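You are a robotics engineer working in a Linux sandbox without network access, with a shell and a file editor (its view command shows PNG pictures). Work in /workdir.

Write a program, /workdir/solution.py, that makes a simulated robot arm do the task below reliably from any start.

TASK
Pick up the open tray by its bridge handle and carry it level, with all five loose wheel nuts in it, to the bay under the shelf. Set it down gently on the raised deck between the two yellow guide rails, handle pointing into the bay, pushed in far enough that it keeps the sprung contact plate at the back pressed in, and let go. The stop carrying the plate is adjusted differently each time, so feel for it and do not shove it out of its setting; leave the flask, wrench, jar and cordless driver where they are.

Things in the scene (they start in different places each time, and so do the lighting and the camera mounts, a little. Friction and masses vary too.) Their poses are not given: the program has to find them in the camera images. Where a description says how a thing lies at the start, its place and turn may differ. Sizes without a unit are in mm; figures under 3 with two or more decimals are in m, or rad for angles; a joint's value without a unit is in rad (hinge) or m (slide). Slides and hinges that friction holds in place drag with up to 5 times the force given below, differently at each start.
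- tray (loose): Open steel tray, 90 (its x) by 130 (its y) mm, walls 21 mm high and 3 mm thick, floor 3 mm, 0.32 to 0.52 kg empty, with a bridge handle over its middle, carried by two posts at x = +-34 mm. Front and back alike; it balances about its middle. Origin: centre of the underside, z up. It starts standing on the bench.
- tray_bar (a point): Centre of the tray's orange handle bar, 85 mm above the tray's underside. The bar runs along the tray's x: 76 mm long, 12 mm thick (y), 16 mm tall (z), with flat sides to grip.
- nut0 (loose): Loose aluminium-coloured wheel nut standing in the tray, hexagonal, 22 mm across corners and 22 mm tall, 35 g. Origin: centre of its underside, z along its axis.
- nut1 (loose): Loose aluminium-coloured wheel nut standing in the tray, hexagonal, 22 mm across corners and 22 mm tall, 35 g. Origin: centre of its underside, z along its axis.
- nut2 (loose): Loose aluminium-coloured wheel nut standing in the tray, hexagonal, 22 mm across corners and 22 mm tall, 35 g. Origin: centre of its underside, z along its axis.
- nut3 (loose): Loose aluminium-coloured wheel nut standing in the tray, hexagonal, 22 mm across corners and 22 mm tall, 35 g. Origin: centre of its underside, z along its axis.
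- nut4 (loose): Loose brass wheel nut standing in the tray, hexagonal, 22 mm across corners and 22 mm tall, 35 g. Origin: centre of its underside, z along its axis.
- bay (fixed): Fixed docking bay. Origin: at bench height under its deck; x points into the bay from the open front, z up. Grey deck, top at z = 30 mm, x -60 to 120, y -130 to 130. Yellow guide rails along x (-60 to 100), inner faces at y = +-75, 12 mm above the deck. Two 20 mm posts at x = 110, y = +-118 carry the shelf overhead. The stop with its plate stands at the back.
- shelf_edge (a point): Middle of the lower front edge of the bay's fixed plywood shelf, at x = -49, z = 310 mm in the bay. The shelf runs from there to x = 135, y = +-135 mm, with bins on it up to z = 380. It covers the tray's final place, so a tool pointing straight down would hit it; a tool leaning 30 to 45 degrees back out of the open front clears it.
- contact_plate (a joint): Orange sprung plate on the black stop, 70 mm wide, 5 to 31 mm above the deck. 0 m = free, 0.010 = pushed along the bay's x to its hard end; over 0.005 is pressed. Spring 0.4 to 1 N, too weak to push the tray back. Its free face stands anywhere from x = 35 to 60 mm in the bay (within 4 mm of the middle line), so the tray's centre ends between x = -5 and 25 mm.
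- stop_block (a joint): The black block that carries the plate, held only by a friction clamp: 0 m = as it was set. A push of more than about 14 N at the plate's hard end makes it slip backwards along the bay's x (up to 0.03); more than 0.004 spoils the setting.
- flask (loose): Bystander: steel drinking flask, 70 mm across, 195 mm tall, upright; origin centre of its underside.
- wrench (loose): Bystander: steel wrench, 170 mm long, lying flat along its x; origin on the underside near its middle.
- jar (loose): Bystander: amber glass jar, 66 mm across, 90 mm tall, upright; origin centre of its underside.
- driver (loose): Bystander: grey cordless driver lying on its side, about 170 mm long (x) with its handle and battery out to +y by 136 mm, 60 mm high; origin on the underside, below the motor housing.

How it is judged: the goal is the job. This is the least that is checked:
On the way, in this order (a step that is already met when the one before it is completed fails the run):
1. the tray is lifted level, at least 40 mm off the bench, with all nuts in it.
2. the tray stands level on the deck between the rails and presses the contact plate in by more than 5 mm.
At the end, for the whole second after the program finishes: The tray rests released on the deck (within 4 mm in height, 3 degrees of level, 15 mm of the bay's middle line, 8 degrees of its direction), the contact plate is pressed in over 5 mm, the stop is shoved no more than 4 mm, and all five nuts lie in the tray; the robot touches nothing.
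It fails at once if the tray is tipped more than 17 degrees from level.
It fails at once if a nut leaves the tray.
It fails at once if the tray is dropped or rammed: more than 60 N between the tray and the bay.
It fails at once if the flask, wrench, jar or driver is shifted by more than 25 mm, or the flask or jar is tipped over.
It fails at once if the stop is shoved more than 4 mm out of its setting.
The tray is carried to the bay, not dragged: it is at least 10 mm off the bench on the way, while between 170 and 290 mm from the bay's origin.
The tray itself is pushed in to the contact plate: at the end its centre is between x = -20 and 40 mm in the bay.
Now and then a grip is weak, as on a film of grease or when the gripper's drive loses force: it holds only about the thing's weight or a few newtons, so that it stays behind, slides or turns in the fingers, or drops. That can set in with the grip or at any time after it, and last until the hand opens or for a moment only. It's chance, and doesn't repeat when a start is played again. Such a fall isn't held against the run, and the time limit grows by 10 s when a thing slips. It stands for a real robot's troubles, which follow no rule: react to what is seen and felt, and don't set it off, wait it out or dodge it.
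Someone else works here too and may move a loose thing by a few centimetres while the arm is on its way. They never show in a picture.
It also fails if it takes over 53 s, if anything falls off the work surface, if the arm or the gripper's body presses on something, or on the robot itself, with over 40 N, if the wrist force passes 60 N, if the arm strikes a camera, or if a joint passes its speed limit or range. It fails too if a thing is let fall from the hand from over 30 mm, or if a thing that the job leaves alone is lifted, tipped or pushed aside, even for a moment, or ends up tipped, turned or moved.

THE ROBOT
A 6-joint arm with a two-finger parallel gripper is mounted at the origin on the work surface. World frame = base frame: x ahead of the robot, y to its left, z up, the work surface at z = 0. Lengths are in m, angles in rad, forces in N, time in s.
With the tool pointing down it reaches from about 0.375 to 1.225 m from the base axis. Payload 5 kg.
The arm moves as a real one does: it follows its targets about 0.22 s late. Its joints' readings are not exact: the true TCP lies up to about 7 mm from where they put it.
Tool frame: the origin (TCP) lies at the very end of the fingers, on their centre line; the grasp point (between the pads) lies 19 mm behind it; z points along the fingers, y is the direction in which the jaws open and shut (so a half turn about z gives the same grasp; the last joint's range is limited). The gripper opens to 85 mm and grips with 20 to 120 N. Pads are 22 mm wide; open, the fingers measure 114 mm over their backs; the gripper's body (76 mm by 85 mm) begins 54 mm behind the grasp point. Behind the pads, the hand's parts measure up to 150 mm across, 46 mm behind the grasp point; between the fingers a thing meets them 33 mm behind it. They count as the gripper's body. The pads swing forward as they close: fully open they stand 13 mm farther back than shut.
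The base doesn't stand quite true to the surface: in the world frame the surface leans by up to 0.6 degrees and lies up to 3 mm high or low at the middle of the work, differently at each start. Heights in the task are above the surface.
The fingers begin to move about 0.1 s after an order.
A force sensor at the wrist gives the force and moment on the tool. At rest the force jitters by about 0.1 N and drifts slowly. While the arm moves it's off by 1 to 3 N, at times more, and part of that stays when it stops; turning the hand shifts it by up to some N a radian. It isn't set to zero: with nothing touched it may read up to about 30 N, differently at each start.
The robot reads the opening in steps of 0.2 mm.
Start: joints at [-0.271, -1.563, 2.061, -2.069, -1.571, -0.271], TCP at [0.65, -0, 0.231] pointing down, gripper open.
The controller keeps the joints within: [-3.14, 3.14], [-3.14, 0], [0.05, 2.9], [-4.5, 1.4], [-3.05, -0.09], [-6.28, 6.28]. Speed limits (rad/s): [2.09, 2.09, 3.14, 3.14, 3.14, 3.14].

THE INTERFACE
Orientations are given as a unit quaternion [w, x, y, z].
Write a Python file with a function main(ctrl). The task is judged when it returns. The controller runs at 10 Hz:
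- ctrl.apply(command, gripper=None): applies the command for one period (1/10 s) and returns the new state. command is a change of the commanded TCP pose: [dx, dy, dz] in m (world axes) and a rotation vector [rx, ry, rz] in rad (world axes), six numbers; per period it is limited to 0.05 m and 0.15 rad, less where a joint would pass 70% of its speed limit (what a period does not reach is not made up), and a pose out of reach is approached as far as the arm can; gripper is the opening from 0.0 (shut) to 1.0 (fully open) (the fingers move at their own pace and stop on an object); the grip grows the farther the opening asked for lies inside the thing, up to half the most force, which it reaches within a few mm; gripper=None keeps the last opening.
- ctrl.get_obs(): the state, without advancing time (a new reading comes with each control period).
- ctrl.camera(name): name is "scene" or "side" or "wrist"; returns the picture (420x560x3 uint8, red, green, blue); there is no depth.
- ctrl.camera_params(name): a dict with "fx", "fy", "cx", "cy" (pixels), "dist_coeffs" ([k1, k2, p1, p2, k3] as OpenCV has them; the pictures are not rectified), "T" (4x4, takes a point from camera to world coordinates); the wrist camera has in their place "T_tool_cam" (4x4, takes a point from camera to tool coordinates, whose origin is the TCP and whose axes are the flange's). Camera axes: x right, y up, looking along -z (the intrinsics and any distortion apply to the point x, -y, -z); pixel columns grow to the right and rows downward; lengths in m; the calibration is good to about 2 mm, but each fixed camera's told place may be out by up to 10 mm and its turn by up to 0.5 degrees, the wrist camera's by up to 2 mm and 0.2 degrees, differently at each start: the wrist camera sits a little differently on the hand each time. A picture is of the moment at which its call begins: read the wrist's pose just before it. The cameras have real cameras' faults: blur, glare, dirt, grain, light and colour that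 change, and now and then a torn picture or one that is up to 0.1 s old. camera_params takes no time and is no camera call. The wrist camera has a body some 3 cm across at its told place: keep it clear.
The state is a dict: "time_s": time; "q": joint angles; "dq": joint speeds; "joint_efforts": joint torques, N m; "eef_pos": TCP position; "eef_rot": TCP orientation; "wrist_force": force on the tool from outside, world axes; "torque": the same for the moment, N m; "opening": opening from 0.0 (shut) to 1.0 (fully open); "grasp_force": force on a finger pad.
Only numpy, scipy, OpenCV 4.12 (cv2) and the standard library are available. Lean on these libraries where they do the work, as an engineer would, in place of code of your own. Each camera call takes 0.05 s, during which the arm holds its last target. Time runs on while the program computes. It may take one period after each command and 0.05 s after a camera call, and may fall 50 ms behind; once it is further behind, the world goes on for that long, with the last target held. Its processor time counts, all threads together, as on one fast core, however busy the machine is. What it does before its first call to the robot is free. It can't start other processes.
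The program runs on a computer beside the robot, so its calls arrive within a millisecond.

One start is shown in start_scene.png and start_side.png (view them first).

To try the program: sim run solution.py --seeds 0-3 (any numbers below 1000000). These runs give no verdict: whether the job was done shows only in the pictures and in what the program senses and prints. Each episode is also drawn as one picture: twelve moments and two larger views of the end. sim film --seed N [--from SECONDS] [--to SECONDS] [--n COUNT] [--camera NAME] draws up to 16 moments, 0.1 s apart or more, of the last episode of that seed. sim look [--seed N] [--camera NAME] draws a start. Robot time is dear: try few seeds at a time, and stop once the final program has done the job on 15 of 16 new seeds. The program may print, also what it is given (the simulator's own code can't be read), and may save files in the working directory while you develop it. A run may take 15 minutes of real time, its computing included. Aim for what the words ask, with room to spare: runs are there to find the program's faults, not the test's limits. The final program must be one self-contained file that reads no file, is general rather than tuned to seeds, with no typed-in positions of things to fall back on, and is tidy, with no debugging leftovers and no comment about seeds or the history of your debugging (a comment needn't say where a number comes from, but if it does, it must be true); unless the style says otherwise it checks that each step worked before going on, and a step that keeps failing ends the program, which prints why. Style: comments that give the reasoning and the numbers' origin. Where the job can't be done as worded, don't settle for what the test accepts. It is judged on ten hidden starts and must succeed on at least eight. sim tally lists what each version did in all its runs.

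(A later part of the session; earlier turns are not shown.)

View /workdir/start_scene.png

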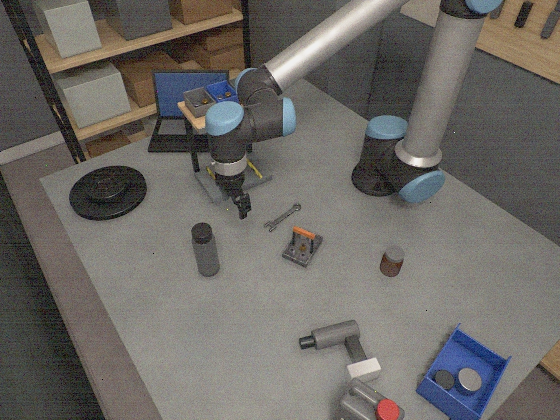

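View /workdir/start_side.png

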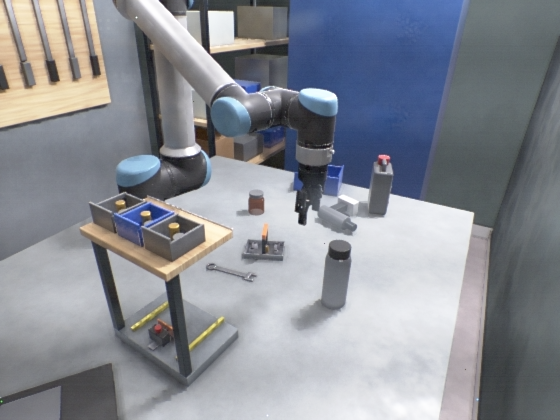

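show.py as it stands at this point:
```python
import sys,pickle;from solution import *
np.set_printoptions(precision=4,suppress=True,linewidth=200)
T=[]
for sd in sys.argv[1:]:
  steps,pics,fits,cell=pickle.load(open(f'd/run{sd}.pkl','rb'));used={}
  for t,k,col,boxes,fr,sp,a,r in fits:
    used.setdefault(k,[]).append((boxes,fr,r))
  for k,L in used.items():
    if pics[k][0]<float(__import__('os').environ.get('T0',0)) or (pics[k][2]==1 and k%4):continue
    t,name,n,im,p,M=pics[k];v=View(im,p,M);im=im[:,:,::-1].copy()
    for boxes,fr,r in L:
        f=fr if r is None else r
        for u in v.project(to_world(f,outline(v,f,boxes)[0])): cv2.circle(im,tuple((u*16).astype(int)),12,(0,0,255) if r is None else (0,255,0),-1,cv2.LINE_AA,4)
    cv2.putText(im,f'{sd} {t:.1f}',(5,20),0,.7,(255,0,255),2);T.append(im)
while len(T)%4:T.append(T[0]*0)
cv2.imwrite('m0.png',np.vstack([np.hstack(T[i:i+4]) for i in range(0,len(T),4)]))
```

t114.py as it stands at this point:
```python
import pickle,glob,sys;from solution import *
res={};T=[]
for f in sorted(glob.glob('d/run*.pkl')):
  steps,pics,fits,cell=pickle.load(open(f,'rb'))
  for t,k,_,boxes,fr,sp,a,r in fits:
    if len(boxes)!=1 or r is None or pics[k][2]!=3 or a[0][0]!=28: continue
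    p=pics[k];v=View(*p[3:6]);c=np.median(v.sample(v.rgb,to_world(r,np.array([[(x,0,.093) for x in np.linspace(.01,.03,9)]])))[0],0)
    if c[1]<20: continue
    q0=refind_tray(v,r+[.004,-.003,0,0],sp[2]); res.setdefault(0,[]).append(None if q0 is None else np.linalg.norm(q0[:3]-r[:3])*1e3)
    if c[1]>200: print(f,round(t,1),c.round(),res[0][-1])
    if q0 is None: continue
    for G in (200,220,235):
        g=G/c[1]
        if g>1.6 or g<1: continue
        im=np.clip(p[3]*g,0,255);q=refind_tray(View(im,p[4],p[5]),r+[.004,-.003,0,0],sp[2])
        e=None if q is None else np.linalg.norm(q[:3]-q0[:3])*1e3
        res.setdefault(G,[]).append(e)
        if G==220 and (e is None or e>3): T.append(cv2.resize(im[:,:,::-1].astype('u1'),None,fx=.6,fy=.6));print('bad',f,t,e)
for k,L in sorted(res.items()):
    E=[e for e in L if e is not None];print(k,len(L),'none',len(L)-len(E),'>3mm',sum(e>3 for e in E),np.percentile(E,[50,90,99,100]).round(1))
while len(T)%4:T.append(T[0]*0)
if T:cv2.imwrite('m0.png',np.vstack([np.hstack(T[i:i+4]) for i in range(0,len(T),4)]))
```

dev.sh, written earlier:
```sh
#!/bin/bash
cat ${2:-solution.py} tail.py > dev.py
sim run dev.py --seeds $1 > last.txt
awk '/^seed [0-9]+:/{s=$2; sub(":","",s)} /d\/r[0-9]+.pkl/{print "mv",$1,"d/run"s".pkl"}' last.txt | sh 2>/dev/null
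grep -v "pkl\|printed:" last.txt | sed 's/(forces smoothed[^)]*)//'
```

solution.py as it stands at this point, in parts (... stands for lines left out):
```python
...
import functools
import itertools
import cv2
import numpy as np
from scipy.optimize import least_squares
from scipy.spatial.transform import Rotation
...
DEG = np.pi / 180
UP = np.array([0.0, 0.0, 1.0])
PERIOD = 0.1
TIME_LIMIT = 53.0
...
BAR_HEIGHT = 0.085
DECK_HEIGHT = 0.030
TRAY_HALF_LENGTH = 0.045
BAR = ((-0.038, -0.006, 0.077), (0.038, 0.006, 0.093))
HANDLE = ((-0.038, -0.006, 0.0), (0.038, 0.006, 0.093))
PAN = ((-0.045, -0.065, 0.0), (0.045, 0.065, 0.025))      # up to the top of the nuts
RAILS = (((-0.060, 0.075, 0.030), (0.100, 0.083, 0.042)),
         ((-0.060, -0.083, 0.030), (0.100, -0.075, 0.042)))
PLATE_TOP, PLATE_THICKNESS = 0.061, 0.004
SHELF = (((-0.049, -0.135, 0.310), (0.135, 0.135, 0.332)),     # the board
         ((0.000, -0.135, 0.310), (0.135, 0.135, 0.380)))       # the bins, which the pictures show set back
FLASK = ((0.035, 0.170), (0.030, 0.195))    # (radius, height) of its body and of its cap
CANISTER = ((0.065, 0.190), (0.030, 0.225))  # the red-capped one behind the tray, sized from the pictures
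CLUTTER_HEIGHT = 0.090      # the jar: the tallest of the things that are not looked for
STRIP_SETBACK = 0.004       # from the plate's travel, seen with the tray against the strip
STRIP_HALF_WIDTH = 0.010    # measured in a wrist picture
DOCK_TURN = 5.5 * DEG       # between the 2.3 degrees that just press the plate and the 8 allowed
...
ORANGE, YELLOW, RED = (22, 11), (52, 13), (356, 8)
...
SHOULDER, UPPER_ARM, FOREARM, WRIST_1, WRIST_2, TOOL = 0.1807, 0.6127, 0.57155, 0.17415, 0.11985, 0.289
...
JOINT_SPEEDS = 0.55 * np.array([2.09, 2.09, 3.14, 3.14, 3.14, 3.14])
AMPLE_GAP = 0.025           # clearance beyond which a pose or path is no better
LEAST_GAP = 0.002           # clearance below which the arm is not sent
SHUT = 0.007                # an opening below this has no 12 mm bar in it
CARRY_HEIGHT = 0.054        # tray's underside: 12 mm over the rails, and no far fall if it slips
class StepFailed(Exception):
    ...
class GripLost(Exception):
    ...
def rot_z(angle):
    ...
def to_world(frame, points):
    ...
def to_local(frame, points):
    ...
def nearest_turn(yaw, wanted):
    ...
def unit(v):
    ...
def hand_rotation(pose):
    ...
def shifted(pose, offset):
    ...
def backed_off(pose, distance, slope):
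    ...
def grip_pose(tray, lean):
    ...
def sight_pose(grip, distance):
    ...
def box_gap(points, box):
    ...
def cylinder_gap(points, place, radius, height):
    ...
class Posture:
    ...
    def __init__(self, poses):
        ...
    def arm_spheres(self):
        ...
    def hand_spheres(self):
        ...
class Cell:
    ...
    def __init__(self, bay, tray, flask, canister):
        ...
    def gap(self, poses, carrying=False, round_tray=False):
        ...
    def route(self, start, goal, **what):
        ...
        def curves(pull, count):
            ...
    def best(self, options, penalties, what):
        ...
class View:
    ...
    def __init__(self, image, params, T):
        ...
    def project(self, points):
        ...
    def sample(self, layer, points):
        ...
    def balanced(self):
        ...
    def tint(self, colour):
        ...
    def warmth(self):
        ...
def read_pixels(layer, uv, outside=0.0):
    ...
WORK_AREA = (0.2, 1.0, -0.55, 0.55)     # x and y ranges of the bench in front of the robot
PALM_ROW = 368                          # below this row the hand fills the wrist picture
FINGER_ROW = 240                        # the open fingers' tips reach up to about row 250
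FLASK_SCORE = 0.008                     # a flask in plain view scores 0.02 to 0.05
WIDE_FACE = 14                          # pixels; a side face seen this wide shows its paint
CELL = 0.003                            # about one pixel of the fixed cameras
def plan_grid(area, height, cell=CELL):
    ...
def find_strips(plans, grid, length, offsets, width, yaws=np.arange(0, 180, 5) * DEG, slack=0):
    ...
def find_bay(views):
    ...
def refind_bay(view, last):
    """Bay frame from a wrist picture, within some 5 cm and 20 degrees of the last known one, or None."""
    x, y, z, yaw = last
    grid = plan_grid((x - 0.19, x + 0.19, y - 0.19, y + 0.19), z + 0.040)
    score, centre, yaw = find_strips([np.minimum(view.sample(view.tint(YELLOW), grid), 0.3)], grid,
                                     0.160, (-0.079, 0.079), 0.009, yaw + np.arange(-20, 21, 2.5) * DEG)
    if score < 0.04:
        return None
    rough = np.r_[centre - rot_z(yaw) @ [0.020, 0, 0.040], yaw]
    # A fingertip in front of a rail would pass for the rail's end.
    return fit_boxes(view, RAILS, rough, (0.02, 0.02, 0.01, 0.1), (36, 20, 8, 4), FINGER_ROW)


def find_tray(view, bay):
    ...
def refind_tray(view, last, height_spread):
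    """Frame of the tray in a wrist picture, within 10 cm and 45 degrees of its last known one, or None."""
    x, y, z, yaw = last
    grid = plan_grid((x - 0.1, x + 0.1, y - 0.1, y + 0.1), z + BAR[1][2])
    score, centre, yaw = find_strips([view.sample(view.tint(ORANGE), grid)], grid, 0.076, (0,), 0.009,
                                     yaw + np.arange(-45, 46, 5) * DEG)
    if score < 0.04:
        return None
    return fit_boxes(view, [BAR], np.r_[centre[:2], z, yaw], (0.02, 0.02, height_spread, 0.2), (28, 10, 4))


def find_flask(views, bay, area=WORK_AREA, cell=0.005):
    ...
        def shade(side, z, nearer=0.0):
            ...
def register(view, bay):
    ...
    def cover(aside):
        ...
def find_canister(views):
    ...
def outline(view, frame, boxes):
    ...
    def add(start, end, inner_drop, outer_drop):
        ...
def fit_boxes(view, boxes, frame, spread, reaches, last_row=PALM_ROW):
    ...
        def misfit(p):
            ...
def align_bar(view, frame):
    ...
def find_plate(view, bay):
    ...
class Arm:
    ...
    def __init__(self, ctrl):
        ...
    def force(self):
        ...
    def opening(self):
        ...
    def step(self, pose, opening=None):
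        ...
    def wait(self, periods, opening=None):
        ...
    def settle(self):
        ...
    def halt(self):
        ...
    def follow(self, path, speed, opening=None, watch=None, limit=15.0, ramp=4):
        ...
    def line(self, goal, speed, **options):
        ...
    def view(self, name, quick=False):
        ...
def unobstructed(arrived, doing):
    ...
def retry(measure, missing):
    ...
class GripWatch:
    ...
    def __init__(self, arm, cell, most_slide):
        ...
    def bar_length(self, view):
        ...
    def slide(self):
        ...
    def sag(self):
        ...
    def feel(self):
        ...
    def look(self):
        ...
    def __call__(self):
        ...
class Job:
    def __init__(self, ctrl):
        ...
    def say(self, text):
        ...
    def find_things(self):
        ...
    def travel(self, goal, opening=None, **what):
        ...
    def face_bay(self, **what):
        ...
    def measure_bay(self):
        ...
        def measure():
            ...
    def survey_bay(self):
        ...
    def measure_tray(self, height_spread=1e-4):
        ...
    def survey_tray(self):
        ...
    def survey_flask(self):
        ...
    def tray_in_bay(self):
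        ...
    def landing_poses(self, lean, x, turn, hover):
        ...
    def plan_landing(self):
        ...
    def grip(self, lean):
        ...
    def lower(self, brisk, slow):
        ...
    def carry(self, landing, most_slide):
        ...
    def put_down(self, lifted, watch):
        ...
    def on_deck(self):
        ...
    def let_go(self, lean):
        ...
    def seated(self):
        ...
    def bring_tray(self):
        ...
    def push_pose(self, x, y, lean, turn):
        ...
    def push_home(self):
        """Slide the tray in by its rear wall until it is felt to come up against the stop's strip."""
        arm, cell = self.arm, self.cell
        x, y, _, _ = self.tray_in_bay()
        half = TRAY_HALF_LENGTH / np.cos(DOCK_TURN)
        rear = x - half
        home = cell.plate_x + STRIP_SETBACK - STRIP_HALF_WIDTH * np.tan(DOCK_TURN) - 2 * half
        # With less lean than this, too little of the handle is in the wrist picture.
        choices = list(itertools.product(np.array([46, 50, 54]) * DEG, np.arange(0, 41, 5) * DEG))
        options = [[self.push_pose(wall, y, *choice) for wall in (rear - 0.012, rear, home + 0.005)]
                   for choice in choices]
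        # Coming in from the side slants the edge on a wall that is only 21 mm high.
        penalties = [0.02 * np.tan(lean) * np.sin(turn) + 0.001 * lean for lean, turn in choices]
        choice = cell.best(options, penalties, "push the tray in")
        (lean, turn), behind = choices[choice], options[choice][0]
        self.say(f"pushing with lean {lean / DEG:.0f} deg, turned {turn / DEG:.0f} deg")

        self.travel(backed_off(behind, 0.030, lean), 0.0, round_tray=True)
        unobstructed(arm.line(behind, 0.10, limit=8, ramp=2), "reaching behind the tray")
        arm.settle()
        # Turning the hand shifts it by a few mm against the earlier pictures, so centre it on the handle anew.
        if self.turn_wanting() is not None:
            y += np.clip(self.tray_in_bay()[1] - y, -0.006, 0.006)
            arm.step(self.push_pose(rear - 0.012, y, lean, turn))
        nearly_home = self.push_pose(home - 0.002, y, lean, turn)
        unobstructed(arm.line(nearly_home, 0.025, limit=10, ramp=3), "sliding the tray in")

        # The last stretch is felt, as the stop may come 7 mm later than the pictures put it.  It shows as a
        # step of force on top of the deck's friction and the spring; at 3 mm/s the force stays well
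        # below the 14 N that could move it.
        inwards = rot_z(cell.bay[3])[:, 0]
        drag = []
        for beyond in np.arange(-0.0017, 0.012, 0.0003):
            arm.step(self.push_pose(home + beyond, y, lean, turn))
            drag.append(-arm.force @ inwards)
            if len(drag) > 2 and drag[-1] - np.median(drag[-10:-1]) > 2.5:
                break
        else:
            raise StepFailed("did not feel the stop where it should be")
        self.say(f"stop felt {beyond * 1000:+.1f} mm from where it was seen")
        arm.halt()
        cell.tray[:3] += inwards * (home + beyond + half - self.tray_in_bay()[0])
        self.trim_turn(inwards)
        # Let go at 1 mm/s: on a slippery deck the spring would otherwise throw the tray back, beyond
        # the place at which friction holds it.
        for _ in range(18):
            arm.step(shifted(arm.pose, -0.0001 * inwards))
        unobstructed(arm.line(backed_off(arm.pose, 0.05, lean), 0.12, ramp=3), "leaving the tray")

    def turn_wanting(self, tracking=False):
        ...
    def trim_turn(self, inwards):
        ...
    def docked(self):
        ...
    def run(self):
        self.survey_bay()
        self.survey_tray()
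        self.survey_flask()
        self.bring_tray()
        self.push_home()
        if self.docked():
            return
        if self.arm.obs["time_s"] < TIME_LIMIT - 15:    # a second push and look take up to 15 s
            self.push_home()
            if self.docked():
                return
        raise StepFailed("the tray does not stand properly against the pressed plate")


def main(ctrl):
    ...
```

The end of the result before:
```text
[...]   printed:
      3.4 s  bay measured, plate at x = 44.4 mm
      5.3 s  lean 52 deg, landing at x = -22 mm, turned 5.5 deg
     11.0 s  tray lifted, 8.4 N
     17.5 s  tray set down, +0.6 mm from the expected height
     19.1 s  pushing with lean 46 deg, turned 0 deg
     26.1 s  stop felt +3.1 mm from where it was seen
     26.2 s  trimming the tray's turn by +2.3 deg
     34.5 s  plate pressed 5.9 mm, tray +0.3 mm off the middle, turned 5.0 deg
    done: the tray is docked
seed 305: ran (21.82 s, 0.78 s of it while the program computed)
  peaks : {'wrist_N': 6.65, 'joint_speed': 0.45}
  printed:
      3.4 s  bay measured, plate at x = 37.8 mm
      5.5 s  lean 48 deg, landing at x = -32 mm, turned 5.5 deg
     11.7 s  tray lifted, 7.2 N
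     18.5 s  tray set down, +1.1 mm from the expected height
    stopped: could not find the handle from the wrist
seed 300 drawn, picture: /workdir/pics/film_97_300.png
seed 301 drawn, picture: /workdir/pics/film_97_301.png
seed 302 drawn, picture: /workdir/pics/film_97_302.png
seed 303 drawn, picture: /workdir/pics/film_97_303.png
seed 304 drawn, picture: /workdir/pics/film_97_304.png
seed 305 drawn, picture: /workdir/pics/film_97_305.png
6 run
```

```bash
cd /workdir && ./dev.sh 305 | grep -v "gap\|flask"; ./dev.sh 303 | grep -v "gap\|flask"; python3 - <<'EOF'
import pickle;from solution import *
np.set_printoptions(precision=4,suppress=True,linewidth=200)
steps,pics,fits,cell=pickle.load(open('d/run305.pkl','rb'))
for x in fits: print(x[0],x[1],x[4],x[-1])
print([(round(p[0],1),p[2]) for p in pics[-5:]])
EOF
T0=17 python3 show.py 305
```

View /workdir/m0.png

```text
seed 305: ran (21.95 s, 0.9 s of it while the program computed)
  peaks : {'wrist_N': 6.67, 'joint_speed': 0.45}
      3.5 s  bay measured, plate at x = 37.7 mm
      5.7 s  lean 48 deg, landing at x = -32 mm, turned 5.5 deg
     11.8 s  tray lifted, 7.3 N
     18.6 s  tray set down, +1.1 mm from the expected height
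    stopped: could not find the handle from the wrist
          slides 0.0 0.0 0.0 0.0 0.0 0.0 0.0 0.0 0.0
seed 305 drawn, picture: /workdir/pics/film_98_305.png
1 run
seed 303: ran (46.67 s, 0.87 s of it while the program computed)
  peaks : {'wrist_N': 7.96, 'joint_speed': 0.44}
      3.6 s  bay measured, plate at x = 40.7 mm
      5.1 s  lean 60 deg, landing at x = -22 mm, turned 5.5 deg
     11.1 s  tray lifted, 7.0 N
     17.0 s  tray set down, +0.2 mm from the expected height
     18.6 s  pushing with lean 46 deg, turned 0 deg
     25.4 s  stop felt +3.7 mm from where it was seen
     30.2 s  plate pressed 5.0 mm, tray -1.6 mm off the middle, turned 4.2 deg
     30.2 s  pushing with lean 46 deg, turned 0 deg
     36.2 s  stop felt +3.7 mm from where it was seen
     36.3 s  trimming the tray's turn by +1.8 deg
     45.2 s  plate pressed 4.9 mm, tray -0.6 mm off the middle, turned 4.3 deg
    stopped: the tray does not stand properly against the pressed plate
          slides 0.0 0.0 -0.5 -0.5 -0.5 -0.5 -0.5
seed 303 drawn, picture: /workdir/pics/film_99_303.png
1 run
3.65 2 [ 0.6645 -0.1782  0.     -1.6581] [ 0.6658 -0.1759  0.0001 -1.6719]
5.8 3 [ 0.499   0.283   0.0001 -1.309 ] [ 0.4992  0.2831  0.0042 -1.3057]
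7.45 6 [ 0.4982  0.2851  0.0042 -1.3057] [ 0.4985  0.2834  0.0041 -1.3043]
8.7 7 [ 0.4975  0.2824  0.0041 -1.3043] [ 0.4978  0.2841  0.0041 -1.3031]
[(13.2, 1), (13.6, 1), (20.2, 3), (20.4, 3), (20.5, 3)]
Traceback (most recent call last):
  File "/workdir/show.py", line 16, in <module>
    cv2.imwrite('m0.png',np.vstack([np.hstack(T[i:i+4]) for i in range(0,len(T),4)]))
                         ~~~~~~~~~^^^^^^^^^^^^^^^^^^^^^^^^^^^^^^^^^^^^^^^^^^^^^^^^^^
ValueError: need at least one array to concatenate
```

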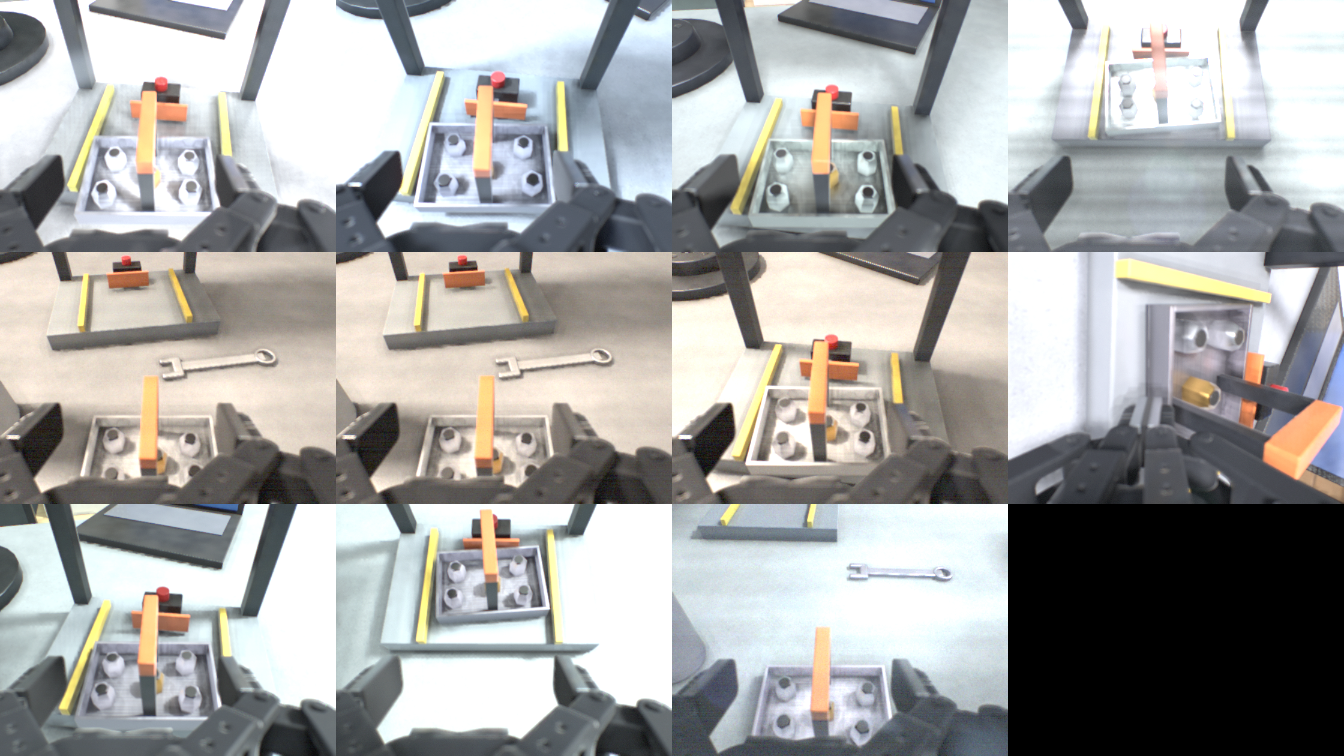

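```bash
cd /workdir && python3 - <<'EOF'
import pickle;from solution import *
steps,pics,fits,cell=pickle.load(open('d/run305.pkl','rb'))
T=[]
for p in (pics[6],pics[-1]):
    v=View(*p[3:6]);T.append(np.vstack([p[3][:,:,::-1],cv2.cvtColor(np.clip(v.tint(ORANGE)*500,0,255).astype('u1'),8)]))
print(v.rgb[190:200,245:255].mean((0,1)))
steps,pics,fits,cell=pickle.load(open('d/run303.pkl','rb'))
T.append(np.vstack([pics[2][3][:,:,::-1],pics[-1][3][:,:,::-1]]))
cv2.imwrite('m0.png',np.hstack(T))
F=np.array([s[2]['wrist_force'] for s in steps]);tt=np.array([s[2]['time_s'] for s in steps]);P=np.array([s[2]['eef_pos'] for s in steps]);b=fits[0][-1]
m=(tt>20.5)&(tt<28.5);f0=F[m][5]
for t,f,p in zip(tt[m],F[m],P[m]): print('%.1f'%t,((f-f0)@rot_z(b[3])).round(2),(to_local(b,p)*1e3).round(1))
for x in fits:
  if len(x[3])==1 and x[-1] is not None and x[0]>18: print('%.1f'%x[0],(to_local(b,x[-1][:3])*1e3).round(1),round((x[-1][3]-b[3])/DEG,1))
EOF
```

View /workdir/m0.png

```text
[86.9  81.95 82.64]
20.5 [ 0.5   0.01 -0.87] [-106.1   -5.7   64.5]
20.6 [-0.07 -0.4  -0.57] [-105.3   -4.5   62.3]
20.7 [ 0.61  0.03 -0.96] [-104.9   -3.9   61.4]
20.8 [ 0.57 -0.21 -0.42] [-104.8   -3.7   61.1]
20.9 [ 0.26 -0.06 -0.05] [-104.7   -3.6   60.9]
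21.0 [0. 0. 0.] [-104.7   -3.6   60.8]
21.1 [ 0.26 -0.43  0.06] [-103.7   -3.4   59.9]
21.2 [ 0.07 -0.55 -0.07] [-100.9   -3.1   57.3]
21.3 [-0.05 -0.92 -0.37] [-96.8  -2.7  53.1]
21.4 [-0.22  0.26 -0.27] [-91.9  -2.3  48.4]
21.5 [ 0.65 -0.11 -1.08] [-87.7  -1.9  44.3]
21.6 [ 0.18 -0.1  -0.8 ] [-85.2  -1.7  41.8]
21.7 [ 0.24  0.02 -0.77] [-84.   -1.6  40.7]
21.8 [ 0.11 -0.33 -0.66] [-83.5  -1.6  40.3]
22.1 [ 0.18 -0.01 -0.53] [-83.3  -1.6  40. ]
22.2 [ 0.33 -0.18 -0.47] [-83.2  -2.   40. ]
22.3 [ 0.3  -0.17 -0.37] [-82.9  -2.5  40. ]
22.4 [ 0.26 -0.01 -0.23] [-82.1  -2.8  40. ]
22.5 [-0.04 -0.65 -0.43] [-80.5  -2.9  40. ]
22.6 [ 0.06  0.2  -0.34] [-78.4  -3.   40. ]
22.7 [ 0.36 -0.09 -0.87] [-76.1  -3.   40. ]
22.8 [ 0.41  0.25 -0.56] [-73.7  -3.   40. ]
22.9 [ 0.11 -0.13 -0.61] [-71.2  -3.   40. ]
23.0 [ 0.28 -0.46 -0.57] [-68.8  -3.   40. ]
23.1 [-0.87  0.02 -0.51] [-66.3  -3.   40. ]
23.2 [-0.79 -0.1  -0.54] [-63.9  -3.   40. ]
23.3 [-1.05 -0.44 -0.18] [-61.4  -3.   40. ]
23.4 [-0.8  -0.19 -0.4 ] [-58.9  -3.   40. ]
23.5 [-0.61 -0.15 -0.39] [-56.8  -3.   40. ]
23.6 [-1.23  0.38 -0.16] [-55.2  -3.   40. ]
23.7 [-1.26  0.06 -0.21] [-54.2  -3.   40. ]
23.8 [-1.15 -0.19 -0.05] [-53.5  -3.   40. ]
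23.9 [-1.41  0.19 -0.13] [-53.1  -3.   40. ]
24.0 [-1.24  0.25 -0.03] [-52.8  -3.   40. ]
24.1 [-1.32  0.14 -0.3 ] [-52.4  -3.   40. ]
24.2 [-1.33  0.25 -0.24] [-52.1  -3.   40. ]
24.3 [-1.39  0.16  0.  ] [-51.8  -3.   40. ]
24.4 [-1.22  0.23 -0.17] [-51.5  -3.   40. ]
24.5 [-1.43  0.21 -0.54] [-51.2  -3.   40. ]
24.6 [-1.42  0.12 -0.1 ] [-50.9  -3.   40. ]
24.7 [-1.39  0.2  -0.29] [-50.6  -3.   40. ]
24.8 [-1.58  0.08 -0.19] [-50.3  -3.   40. ]
24.9 [-1.85 -0.25 -0.3 ] [-50.  -3.  40.]
25.0 [-1.43 -0.29  0.07] [-49.7  -3.   40. ]
25.1 [-1.69  0.13  0.12] [-49.4  -3.   40. ]
25.2 [-1.48  0.18 -0.09] [-49.1  -3.   40. ]
25.3 [-3.13  0.1   0.4 ] [-48.9  -2.9  40. ]
25.4 [-5.05 -0.03  0.88] [-48.6  -2.9  40. ]
25.5 [-7.34  0.16  1.19] [-48.5  -2.9  40. ]
25.7 [-4.1  -0.23  0.65] [-48.7  -2.8  40. ]
25.8 [-3.57 -0.18  0.83] [-48.8  -2.8  40. ]
25.9 [-2.9   0.17  0.5 ] [-48.9  -2.8  40. ]
26.0 [-1.98  0.16  0.02] [-48.9  -2.8  40. ]
26.1 [-1.73  0.14 -0.1 ] [-49.   -2.8  40. ]
26.2 [-0.94  0.31 -0.13] [-49.1  -2.9  40. ]
26.3 [-0.55  0.16 -0.34] [-49.2  -2.9  40. ]
26.4 [-0.09  0.14 -0.13] [-49.3  -2.9  40. ]
26.5 [ 0.16 -0.11 -0.48] [-49.4  -2.9  40. ]
26.6 [ 0.12 -0.15 -0.62] [-49.4  -2.9  40. ]
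26.7 [ 0.27  0.08 -0.62] [-49.5  -2.9  40. ]
26.8 [ 0.35 -0.02 -0.58] [-49.6  -2.9  40. ]
26.9 [ 0.37 -0.2  -0.43] [-49.7  -2.9  40. ]
27.0 [ 0.35 -0.18 -0.77] [-49.8  -2.9  40. ]
27.1 [ 0.18 -0.33 -0.72] [-49.9  -2.9  40. ]
27.2 [ 0.47 -0.07 -0.3 ] [-50.   -2.9  40. ]
27.3 [ 0.53 -0.07 -0.74] [-50.1  -2.9  40. ]
27.4 [ 0.34  0.06 -0.42] [-50.2  -2.9  40. ]
27.5 [ 0.64 -0.04 -0.54] [-50.4  -2.9  40. ]
27.6 [ 0.76 -0.39 -1.39] [-51.3  -3.1  40.9]
27.7 [ 0.86 -0.   -0.7 ] [-53.9  -3.3  43.2]
27.8 [ 1.35 -0.56 -0.65] [-58.4  -3.7  47.6]
27.9 [0.29 0.31 0.12] [-64.4  -4.2  53.4]
28.0 [-0.04  0.65 -0.26] [-71.   -4.8  59.9]
28.1 [ 0.17 -0.4  -0.6 ] [-77.1  -5.3  65.8]
28.2 [ 0.56  0.41 -0.49] [-81.7  -5.8  70.4]
28.3 [ 0.56 -0.36 -0.05] [-84.5  -6.   73.5]
28.4 [ 0.48 -0.59 -0.46] [-86.1  -6.1  76.4]
18.7 [-21.2  -1.   29.9] 5.6
22.0 [ 2.2 -2.5 29.8] 5.4
25.6 [ 2.3 -2.3 29.3] 3.9
30.4 [-2.9 -1.6 29.8] 4.2
33.5 [ 2.2 -3.  29.1] 4.3
36.5 [ 2.1 -2.4 29.3] 3.7
38.7 [ 0.8 -2.  30.1] 3.9
38.9 [ 1.2 -1.9 30. ] 4.1
39.0 [ 1.7 -1.9 29.9] 4.2
39.2 [ 1.7 -1.9 29.9] 4.3
39.3 [ 1.3 -1.7 30.1] 4.3
39.5 [ 1.1 -1.7 30.2] 4.3
39.6 [ 1.7 -1.7 30. ] 4.4
39.8 [ 1.8 -1.7 30. ] 4.5
39.9 [ 1.6 -1.7 30.1] 4.5
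40.1 [ 1.4 -1.6 30.2] 4.6
40.2 [ 1.6 -1.5 30. ] 4.8
40.4 [ 1.6 -1.4 30. ] 5.0
40.5 [ 1.6 -1.2 29.7] 5.2
45.4 [-3.5 -0.6 29.8] 4.3
```

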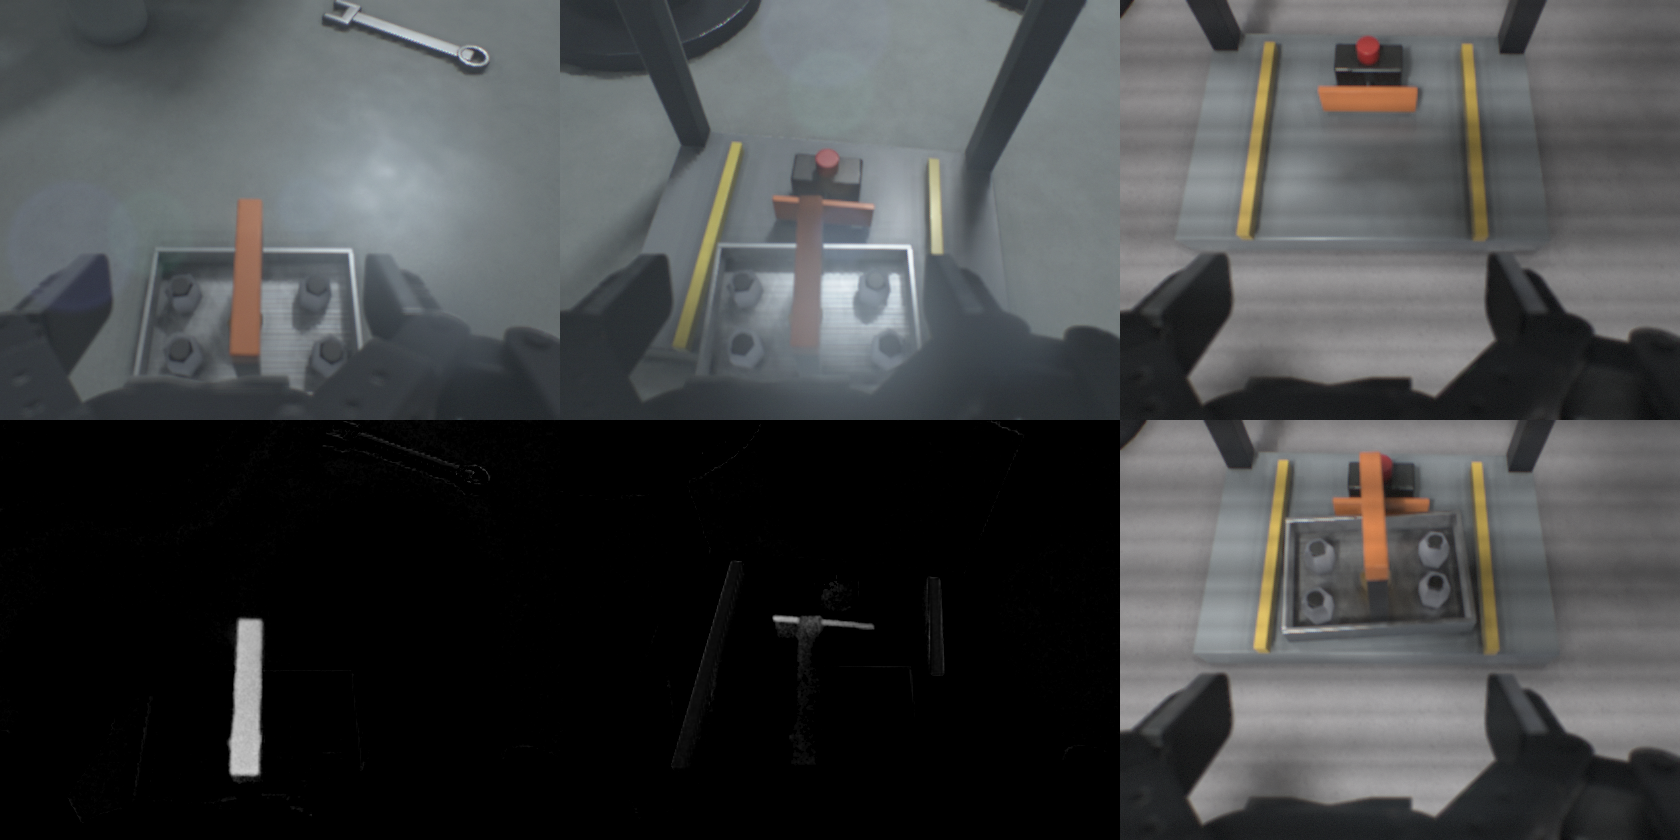

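```bash
cd /workdir && python3 - <<'EOF'
s=open('solution.py').read()
a="""        for _ in range(18):
            arm.step(shifted(arm.pose, -0.0001 * inwards))
"""
b="""        def pp(tag):
            v=arm.view('wrist'); w=self.turn_wanting(True)
            print(tag,'%.1f'%arm.obs['time_s'],'plate %.2f'%(1000*((find_plate(v,cell.bay) or 0)-cell.plate_x)),'tip %.2f'%(1000*to_local(cell.bay,arm.obs['eef_pos'])[0]),'F %.2f'%(arm.force@inwards),(self.tray_in_bay()*[1e3,1e3,1e3,1/DEG]).round(2))
        pp('held')
        for i in range(27):
            arm.step(shifted(arm.pose, -0.0001 * inwards))
            if i%3==2: pp('rel')
        for i in range(5):
            arm.wait(8); pp('rest')
"""
assert a in s
s=s.replace(a,b).replace("        if self.docked():\n            return\n        if self","        self.docked();return\n        if self")
open('exp9.py','w').write(s)
EOF
cp d/run303.pkl d/keep303.p; ./dev.sh 303 exp9.py | grep -v "gap\|flask"
```

```text
seed 303: ran (39.63 s, 0.92 s of it while the program computed)
  peaks : {'wrist_N': 7.69, 'joint_speed': 0.44}
      3.6 s  bay measured, plate at x = 40.7 mm
      5.1 s  lean 60 deg, landing at x = -22 mm, turned 5.5 deg
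     11.1 s  tray lifted, 7.0 N
     17.0 s  tray set down, +0.2 mm from the expected height
     18.6 s  pushing with lean 46 deg, turned 0 deg
     25.4 s  stop felt +3.7 mm from where it was seen
    held 25.5 plate 7.51 tip -48.49 F -14.13 [ 1.99 -2.24 29.31  3.95]
    rel 26.1 plate 7.39 tip -48.94 F -9.53 [ 1.84 -2.25 29.31  4.01]
    rel 26.6 plate 7.26 tip -49.17 F -7.58 [ 1.68 -2.27 29.32  4.05]
    rel 27.1 plate 7.22 tip -49.40 F -6.40 [ 1.64 -2.35 29.29  4.12]
    rel 27.6 plate 7.23 tip -49.69 F -6.19 [ 1.59 -2.42 29.26  4.22]
    rel 28.1 plate 7.31 tip -50.00 F -6.40 [ 1.63 -2.49 29.22  4.27]
    rel 28.6 plate 7.39 tip -50.29 F -6.40 [ 1.63 -2.51 29.22  4.31]
    rel 29.1 plate 7.36 tip -50.60 F -6.05 [ 1.61 -2.52 29.24  4.34]
    rel 29.6 plate 7.31 tip -50.90 F -6.26 [ 1.62 -2.55 29.23  4.38]
    rel 30.1 plate 7.23 tip -51.20 F -6.41 [ 1.61 -2.58 29.2   4.43]
    rest 31.1 plate 7.17 tip -51.40 F -6.11 [ 1.63 -2.6  29.21  4.46]
    rest 32.1 plate 7.12 tip -51.39 F -6.24 [ 1.65 -2.61 29.21  4.45]
    rest 33.1 plate 7.10 tip -51.39 F -6.39 [ 1.68 -2.62 29.2   4.48]
    rest 34.1 plate 7.10 tip -51.39 F -6.28 [ 1.69 -2.61 29.18  4.46]
    rest 35.1 plate 7.16 tip -51.40 F -6.32 [ 1.67 -2.6  29.19  4.46]
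     38.1 s  plate pressed 6.2 mm, tray -1.7 mm off the middle, turned 4.6 deg
    done: the tray is docked
          slides 0.0 0.0 -0.5 -0.5 0.0 -0.5 -0.5
seed 303 drawn, picture: /workdir/pics/film_100_303.png
1 run
```

```bash
cd /workdir && cat > t115.py <<'EOF'
import pickle;from solution import *
U=[]
for f in ('d/keep303.p','d/run303.pkl'):
  steps,pics,fits,cell=pickle.load(open(f,'rb'))
  for i,(t,k,_,boxes,fr,sp,a,r) in enumerate(fits):
    if len(boxes)==2:
      p=pics[k];v=View(*p[3:6]);print(f,t,r.round(4),round(find_plate(v,r)*1e3,2), (to_local(r,fits[i+1][-1][:3])*1e3).round(1))
      x,y=np.meshgrid(np.arange(0.025,0.1,.00023),np.arange(-.045,.045,.00023));g=to_world(r,np.stack([x,y,x*0+PLATE_TOP],-1))
      im=cv2.remap(p[3],v.project(g).astype('f4'),None,1)[:,:,::-1].copy();im[:40,int((find_plate(v,r)+.004-.025)/.00023)]=(0,255,0);U.append(cv2.rotate(im,cv2.ROTATE_90_COUNTERCLOCKWISE))
cv2.imwrite('m0.png',np.hstack(U[:3]+U[4:]))
EOF
python3 t115.py
```

View /workdir/m0.png

```text
d/keep303.p 3.7167 [ 0.5875 -0.245   0.0048 -1.8327] 40.7 [-270.8 -126.3   -1.3]
d/keep303.p 30.3667 [ 0.5875 -0.2451  0.0046 -1.8319] 45.66 [-3.1 -1.6 30. ]
d/keep303.p 45.3667 [ 0.5874 -0.2451  0.0046 -1.832 ] 45.61 [-3.7 -0.6 30. ]
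d/run303.pkl 3.725 [ 0.5875 -0.245   0.0048 -1.8329] 40.66 [-270.9 -126.3   -1.3]
d/run303.pkl 38.275 [ 0.5875 -0.2451  0.0045 -1.8321] 46.83 [-2.5 -1.7 30. ]
```

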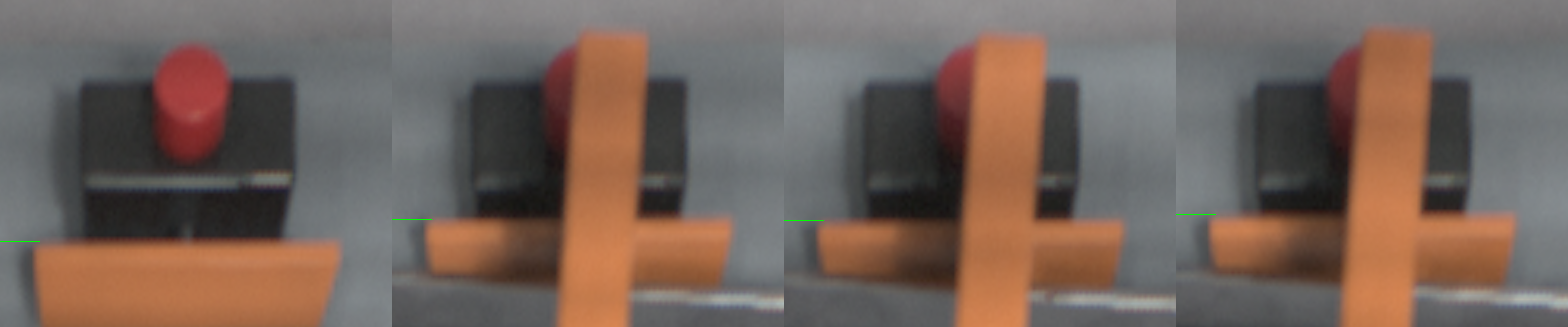

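```bash
cd /workdir && cp solution.py v97.py && python3 - <<'EOF'
s=open('solution.py').read()
def rep(a,b):
    global s
    assert s.count(a)==1,(s.count(a),a)
    s=s.replace(a,b)
rep("""        # Let go at 1 mm/s: on a slippery deck the spring would otherwise throw the tray back, beyond
        # the place at which friction holds it.
        for _ in range(18):
            arm.step(shifted(arm.pose, -0.0001 * inwards))
""","""        # Let the tray come to rest, then ease off at 0.4 mm/s.  On a slippery deck friction holds a
        # standing tray against the spring, but not one that has begun to slide back behind the fingers.
        arm.wait(2)
        for _ in range(32):
            arm.step(shifted(arm.pose, -0.00004 * inwards))
""")
rep("""    if score < 0.04:
        return None
    return fit_boxes(view, [BAR], np.r_[centre[:2], z, yaw], (0.02, 0.02, height_spread, 0.2), (28, 10, 4))
""","""    # Glare and shadow can wash out the hue and leave the edges, so the last known place is tried as well.
    for rough in ([np.r_[centre[:2], z, yaw], last] if score > 0.04 else [last]):
        tray = fit_boxes(view, [BAR], rough, (0.02, 0.02, height_spread, 0.2), (28, 10, 4))
        if tray is not None:
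            return tray
    return None
""")
open('solution.py','w').write(s)
EOF
python3 t114.py | grep -v "^d/"; python3 - <<'EOF'
import pickle;from solution import *
steps,pics,fits,cell=pickle.load(open('d/run305.pkl','rb'));b=fits[0][-1]
for p in pics[-3:]:
  v=View(*p[3:6])
  for d in (0,.004,-.004):
    r=refind_tray(v,np.r_[to_world(b,[-.032+d,d,.03]),b[3]+DOCK_TURN],1e-4);print(r is not None and ((to_local(b,r[:3])*1e3).round(1),round((r[3]-b[3])/DEG,1)))
print(cv2.cvtColor(v.balanced[230:330:20,246:247].copy(),cv2.COLOR_RGB2HSV)[:,0].round(2))
EOF
```

```text
bad d/run16.pkl 35.1583 6.94740616514931
bad d/run207.pkl 6.875 6.916590535905264
bad d/run207.pkl 17.925 6.615575752303494
bad d/run3.pkl 27.6083 3.6964210330856777
bad d/run4.pkl 20.9917 10.500458099088286
bad d/run4.pkl 34.3917 9.955811833739505
bad d/run6.pkl 6.7583 6.4485953339666455
0 170 none 0 >3mm 3 [ 0.   0.1  6.  10.5]
200 102 none 0 >3mm 3 [ 0.2  1.5  9.8 10.5]
220 88 none 0 >3mm 7 [ 0.4  2.2 10.  10.5]
235 70 none 0 >3mm 10 [ 0.5  6.3 17.2 32.2]
(array([-30.9,  -0.3,  29.9]), np.float64(5.6))
(array([-30.9,  -0.3,  29.9]), np.float64(5.6))
(array([-30.9,  -0.3,  29.9]), np.float64(5.6))
(array([-31.1,  -0.4,  30. ]), np.float64(5.5))
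(array([-31.1,  -0.4,  30. ]), np.float64(5.5))
(array([-31.1,  -0.4,  30. ]), np.float64(5.5))
(array([-31.1,  -0.3,  30. ]), np.float64(5.6))
(array([-31.1,  -0.3,  30. ]), np.float64(5.6))
(array([-31.1,  -0.3,  30. ]), np.float64(5.6))
[[4.6900e+00 1.7000e-01 1.1822e+02]
 [5.2400e+00 1.4000e-01 1.2824e+02]
 [1.1000e-01 1.2000e-01 1.3479e+02]
 [3.5764e+02 1.1000e-01 1.3819e+02]
 [3.5637e+02 1.2000e-01 1.4034e+02]]
```

```bash
cd /workdir && md5sum solution.py; for s in 303 305 2; do sim run solution.py --seeds $s | sed 's/(forces smoothed[^)]*)//' | grep -v "^1 run\|printed"; done | tee fin8.txt
```

```text
391f375826e60051e027c71cd0f0ad44  solution.py
seed 303: stopped at 53.00 s: out of time (53.0 s, 0.82 s of it while the program computed)
  peaks : {'wrist_N': 10.04, 'joint_speed': 0.44}
      3.5 s  bay measured, plate at x = 40.7 mm
      5.1 s  lean 60 deg, landing at x = -22 mm, turned 5.5 deg
     11.0 s  tray lifted, 6.8 N
     16.9 s  tray set down, +0.2 mm from the expected height
     18.5 s  pushing with lean 46 deg, turned 0 deg
     25.2 s  stop felt +3.7 mm from where it was seen
     25.3 s  trimming the tray's turn by +2.8 deg
     36.3 s  plate pressed 5.0 mm, tray -0.8 mm off the middle, turned 4.2 deg
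     36.3 s  pushing with lean 46 deg, turned 0 deg
     42.4 s  stop felt +4.0 mm from where it was seen
     42.5 s  trimming the tray's turn by +1.8 deg
seed 303 drawn, picture: /workdir/pics/film_101_303.png
seed 305: ran (34.92 s, 0.82 s of it while the program computed)
  peaks : {'wrist_N': 7.39, 'joint_speed': 0.51}
      3.4 s  bay measured, plate at x = 37.7 mm
      5.6 s  lean 48 deg, landing at x = -32 mm, turned 5.5 deg
     11.7 s  tray lifted, 7.3 N
     18.5 s  tray set down, +1.1 mm from the expected height
     20.1 s  pushing with lean 46 deg, turned 40 deg
     27.0 s  stop felt +4.3 mm from where it was seen
     33.5 s  plate pressed 7.4 mm, tray -0.2 mm off the middle, turned 6.2 deg
    done: the tray is docked
seed 305 drawn, picture: /workdir/pics/film_102_305.png
seed 2: ran (47.38 s, 0.78 s of it while the program computed)
  peaks : {'wrist_N': 7.54, 'joint_speed': 0.52}
      3.5 s  bay measured, plate at x = 43.4 mm
      5.3 s  lean 66 deg, landing at x = -32 mm, turned 5.5 deg
     11.3 s  tray lifted, 5.5 N
     16.8 s  tray set down, +2.2 mm from the expected height
     18.4 s  pushing with lean 54 deg, turned 10 deg
     26.4 s  stop felt +6.7 mm from where it was seen
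     32.8 s  plate pressed 4.9 mm, tray -0.9 mm off the middle, turned 4.0 deg
     32.8 s  pushing with lean 54 deg, turned 10 deg
     39.6 s  stop felt +6.7 mm from where it was seen
     45.9 s  plate pressed 5.1 mm, tray -0.9 mm off the middle, turned 3.4 deg
    stopped: the tray does not stand properly against the pressed plate
seed 2 drawn, picture: /workdir/pics/film_103_2.png
```

```bash
cd /workdir && sim film --seed 2 --from 26.4 --to 30.9 --n 4 --camera wrist; python3 -c "
import cv2,glob,os
f=max(glob.glob('pics/part_*'),key=os.path.getmtime);print(f,cv2.imread(f).shape);os.system('cp %s m1.png'%f)"
```

View /workdir/m1.png

```text
picture: /workdir/pics/part_15_2.png
pics/part_15_2.png (900, 1200, 3)
```

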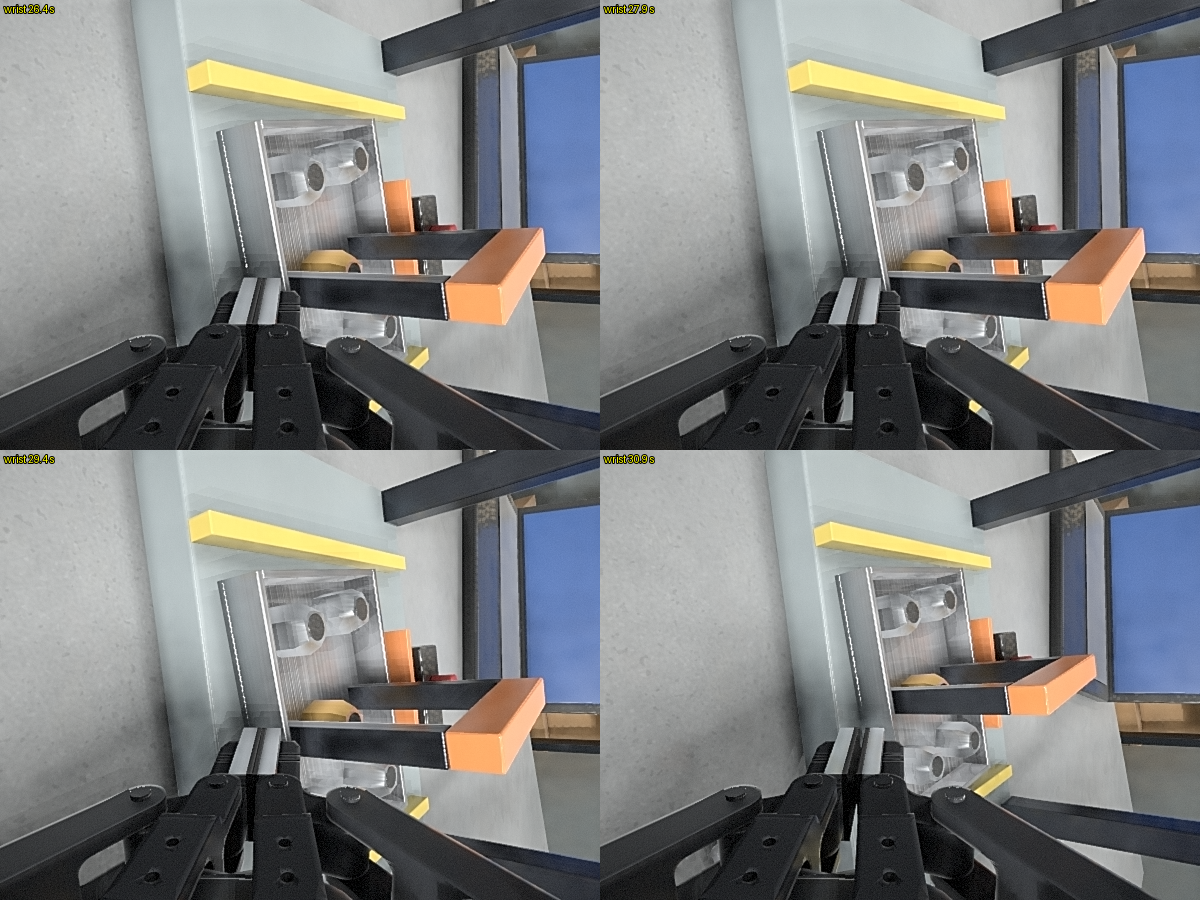

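```bash
cd /workdir && cat > trk.py <<'EOF'
import sys,subprocess,cv2,numpy as np
def frames(seed,t0,dt,n):
    out=[]
    for k in range(0,n,4):
        a=t0+k*dt;o=subprocess.run(f'sim film --seed {seed} --from {a:.2f} --to {a+3*dt:.2f} --n 4 --camera wrist',shell=True,capture_output=True,text=True).stdout
        im=cv2.imread(o.split()[-1]);out+=[(a+i*dt,im[450*(i//2):450*(i//2+1),600*(i%2):600*(i%2+1)]) for i in range(4)]
    return out
def track(F,P):
    g=[cv2.GaussianBlur(cv2.cvtColor(f,6).astype('f4'),(0,0),1) for _,f in F];W={k:np.array([[1,0,p[0]],[0,1,p[1]]],'f4') for k,p in P.items()}
    for (t,_),im in zip(F,g):
        s='%.1f'%t
        for k,(x,y,w,h) in P.items():
            try: W[k]=cv2.findTransformECC(g[0][y:y+h,x:x+w].copy(),im,W[k],cv2.MOTION_TRANSLATION,(3,100,1e-5),None,1)[1]
            except cv2.error: pass
            s+='  %s %5.2f %5.2f'%(k,W[k][0,2]-x,W[k][1,2]-y)
        print(s)
if __name__=='__main__':
    track(frames(2,26.4,.3,16),dict(rail=(175,50,50,55),bar=(435,270,80,60),corner=(208,110,60,40),plate=(393,170,17,22),block=(418,188,26,25)))
EOF
python3 trk.py
```

```text
26.4  rail  0.00  0.00  bar  0.00  0.00  corner  0.00  0.00  plate  0.00  0.00  block  0.00  0.00
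26.7  rail -0.14  0.23  bar  0.05  0.05  corner  0.13 -0.06  plate  0.05  0.16  block  0.04  0.10
27.0  rail  0.17  0.28  bar  0.19 -0.03  corner  0.35  0.10  plate  0.09  0.11  block  0.09 -0.02
27.3  rail  0.32  0.26  bar  0.25 -0.09  corner  0.43  0.11  plate  0.11  0.08  block  0.10 -0.10
27.6  rail  0.49  0.25  bar  0.25 -0.20  corner  0.49  0.04  plate  0.13  0.05  block  0.12 -0.17
27.9  rail  0.66  0.27  bar  0.32 -0.25  corner  0.61  0.08  plate  0.13  0.05  block  0.16 -0.22
28.2  rail  0.87  0.25  bar  0.35 -0.34  corner  0.70  0.10  plate  0.11 -0.03  block  0.19 -0.16
28.5  rail  1.02  0.27  bar  0.42 -0.41  corner  0.80  0.07  plate  0.14 -0.09  block  0.24 -0.15
28.8  rail  1.27  0.34  bar  0.41 -0.52  corner  0.87 -0.04  plate  0.16 -0.07  block  0.23 -0.14
29.1  rail  1.43  0.40  bar  0.40 -0.64  corner  1.02 -0.05  plate  0.18 -0.06  block  0.26 -0.16
29.4  rail  1.73  0.47  bar  0.41 -0.78  corner  1.17 -0.20  plate  0.14 -0.05  block  0.34 -0.18
29.7  rail  2.10  0.53  bar  0.42 -0.93  corner  1.29 -0.35  plate  0.15 -0.07  block  0.42 -0.12
30.0  rail  2.35  0.54  bar  0.42 -1.12  corner  1.49 -0.44  plate  0.10 -0.06  block  0.53 -0.05
30.3  rail  3.78  0.87  bar -1.98 -4.47  corner  2.07 -1.51  plate -1.05 -0.70  block -0.34 -0.87
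30.6  rail 15.69  4.54  bar -1.98 -4.47  corner  6.83 -2.88  plate -9.52 -6.11  block -9.68 -6.89
30.9  rail 26.40  7.50  bar  0.48 -11.34  corner 10.79 -3.99  plate -18.02 -11.74  block -19.52 -13.45
```

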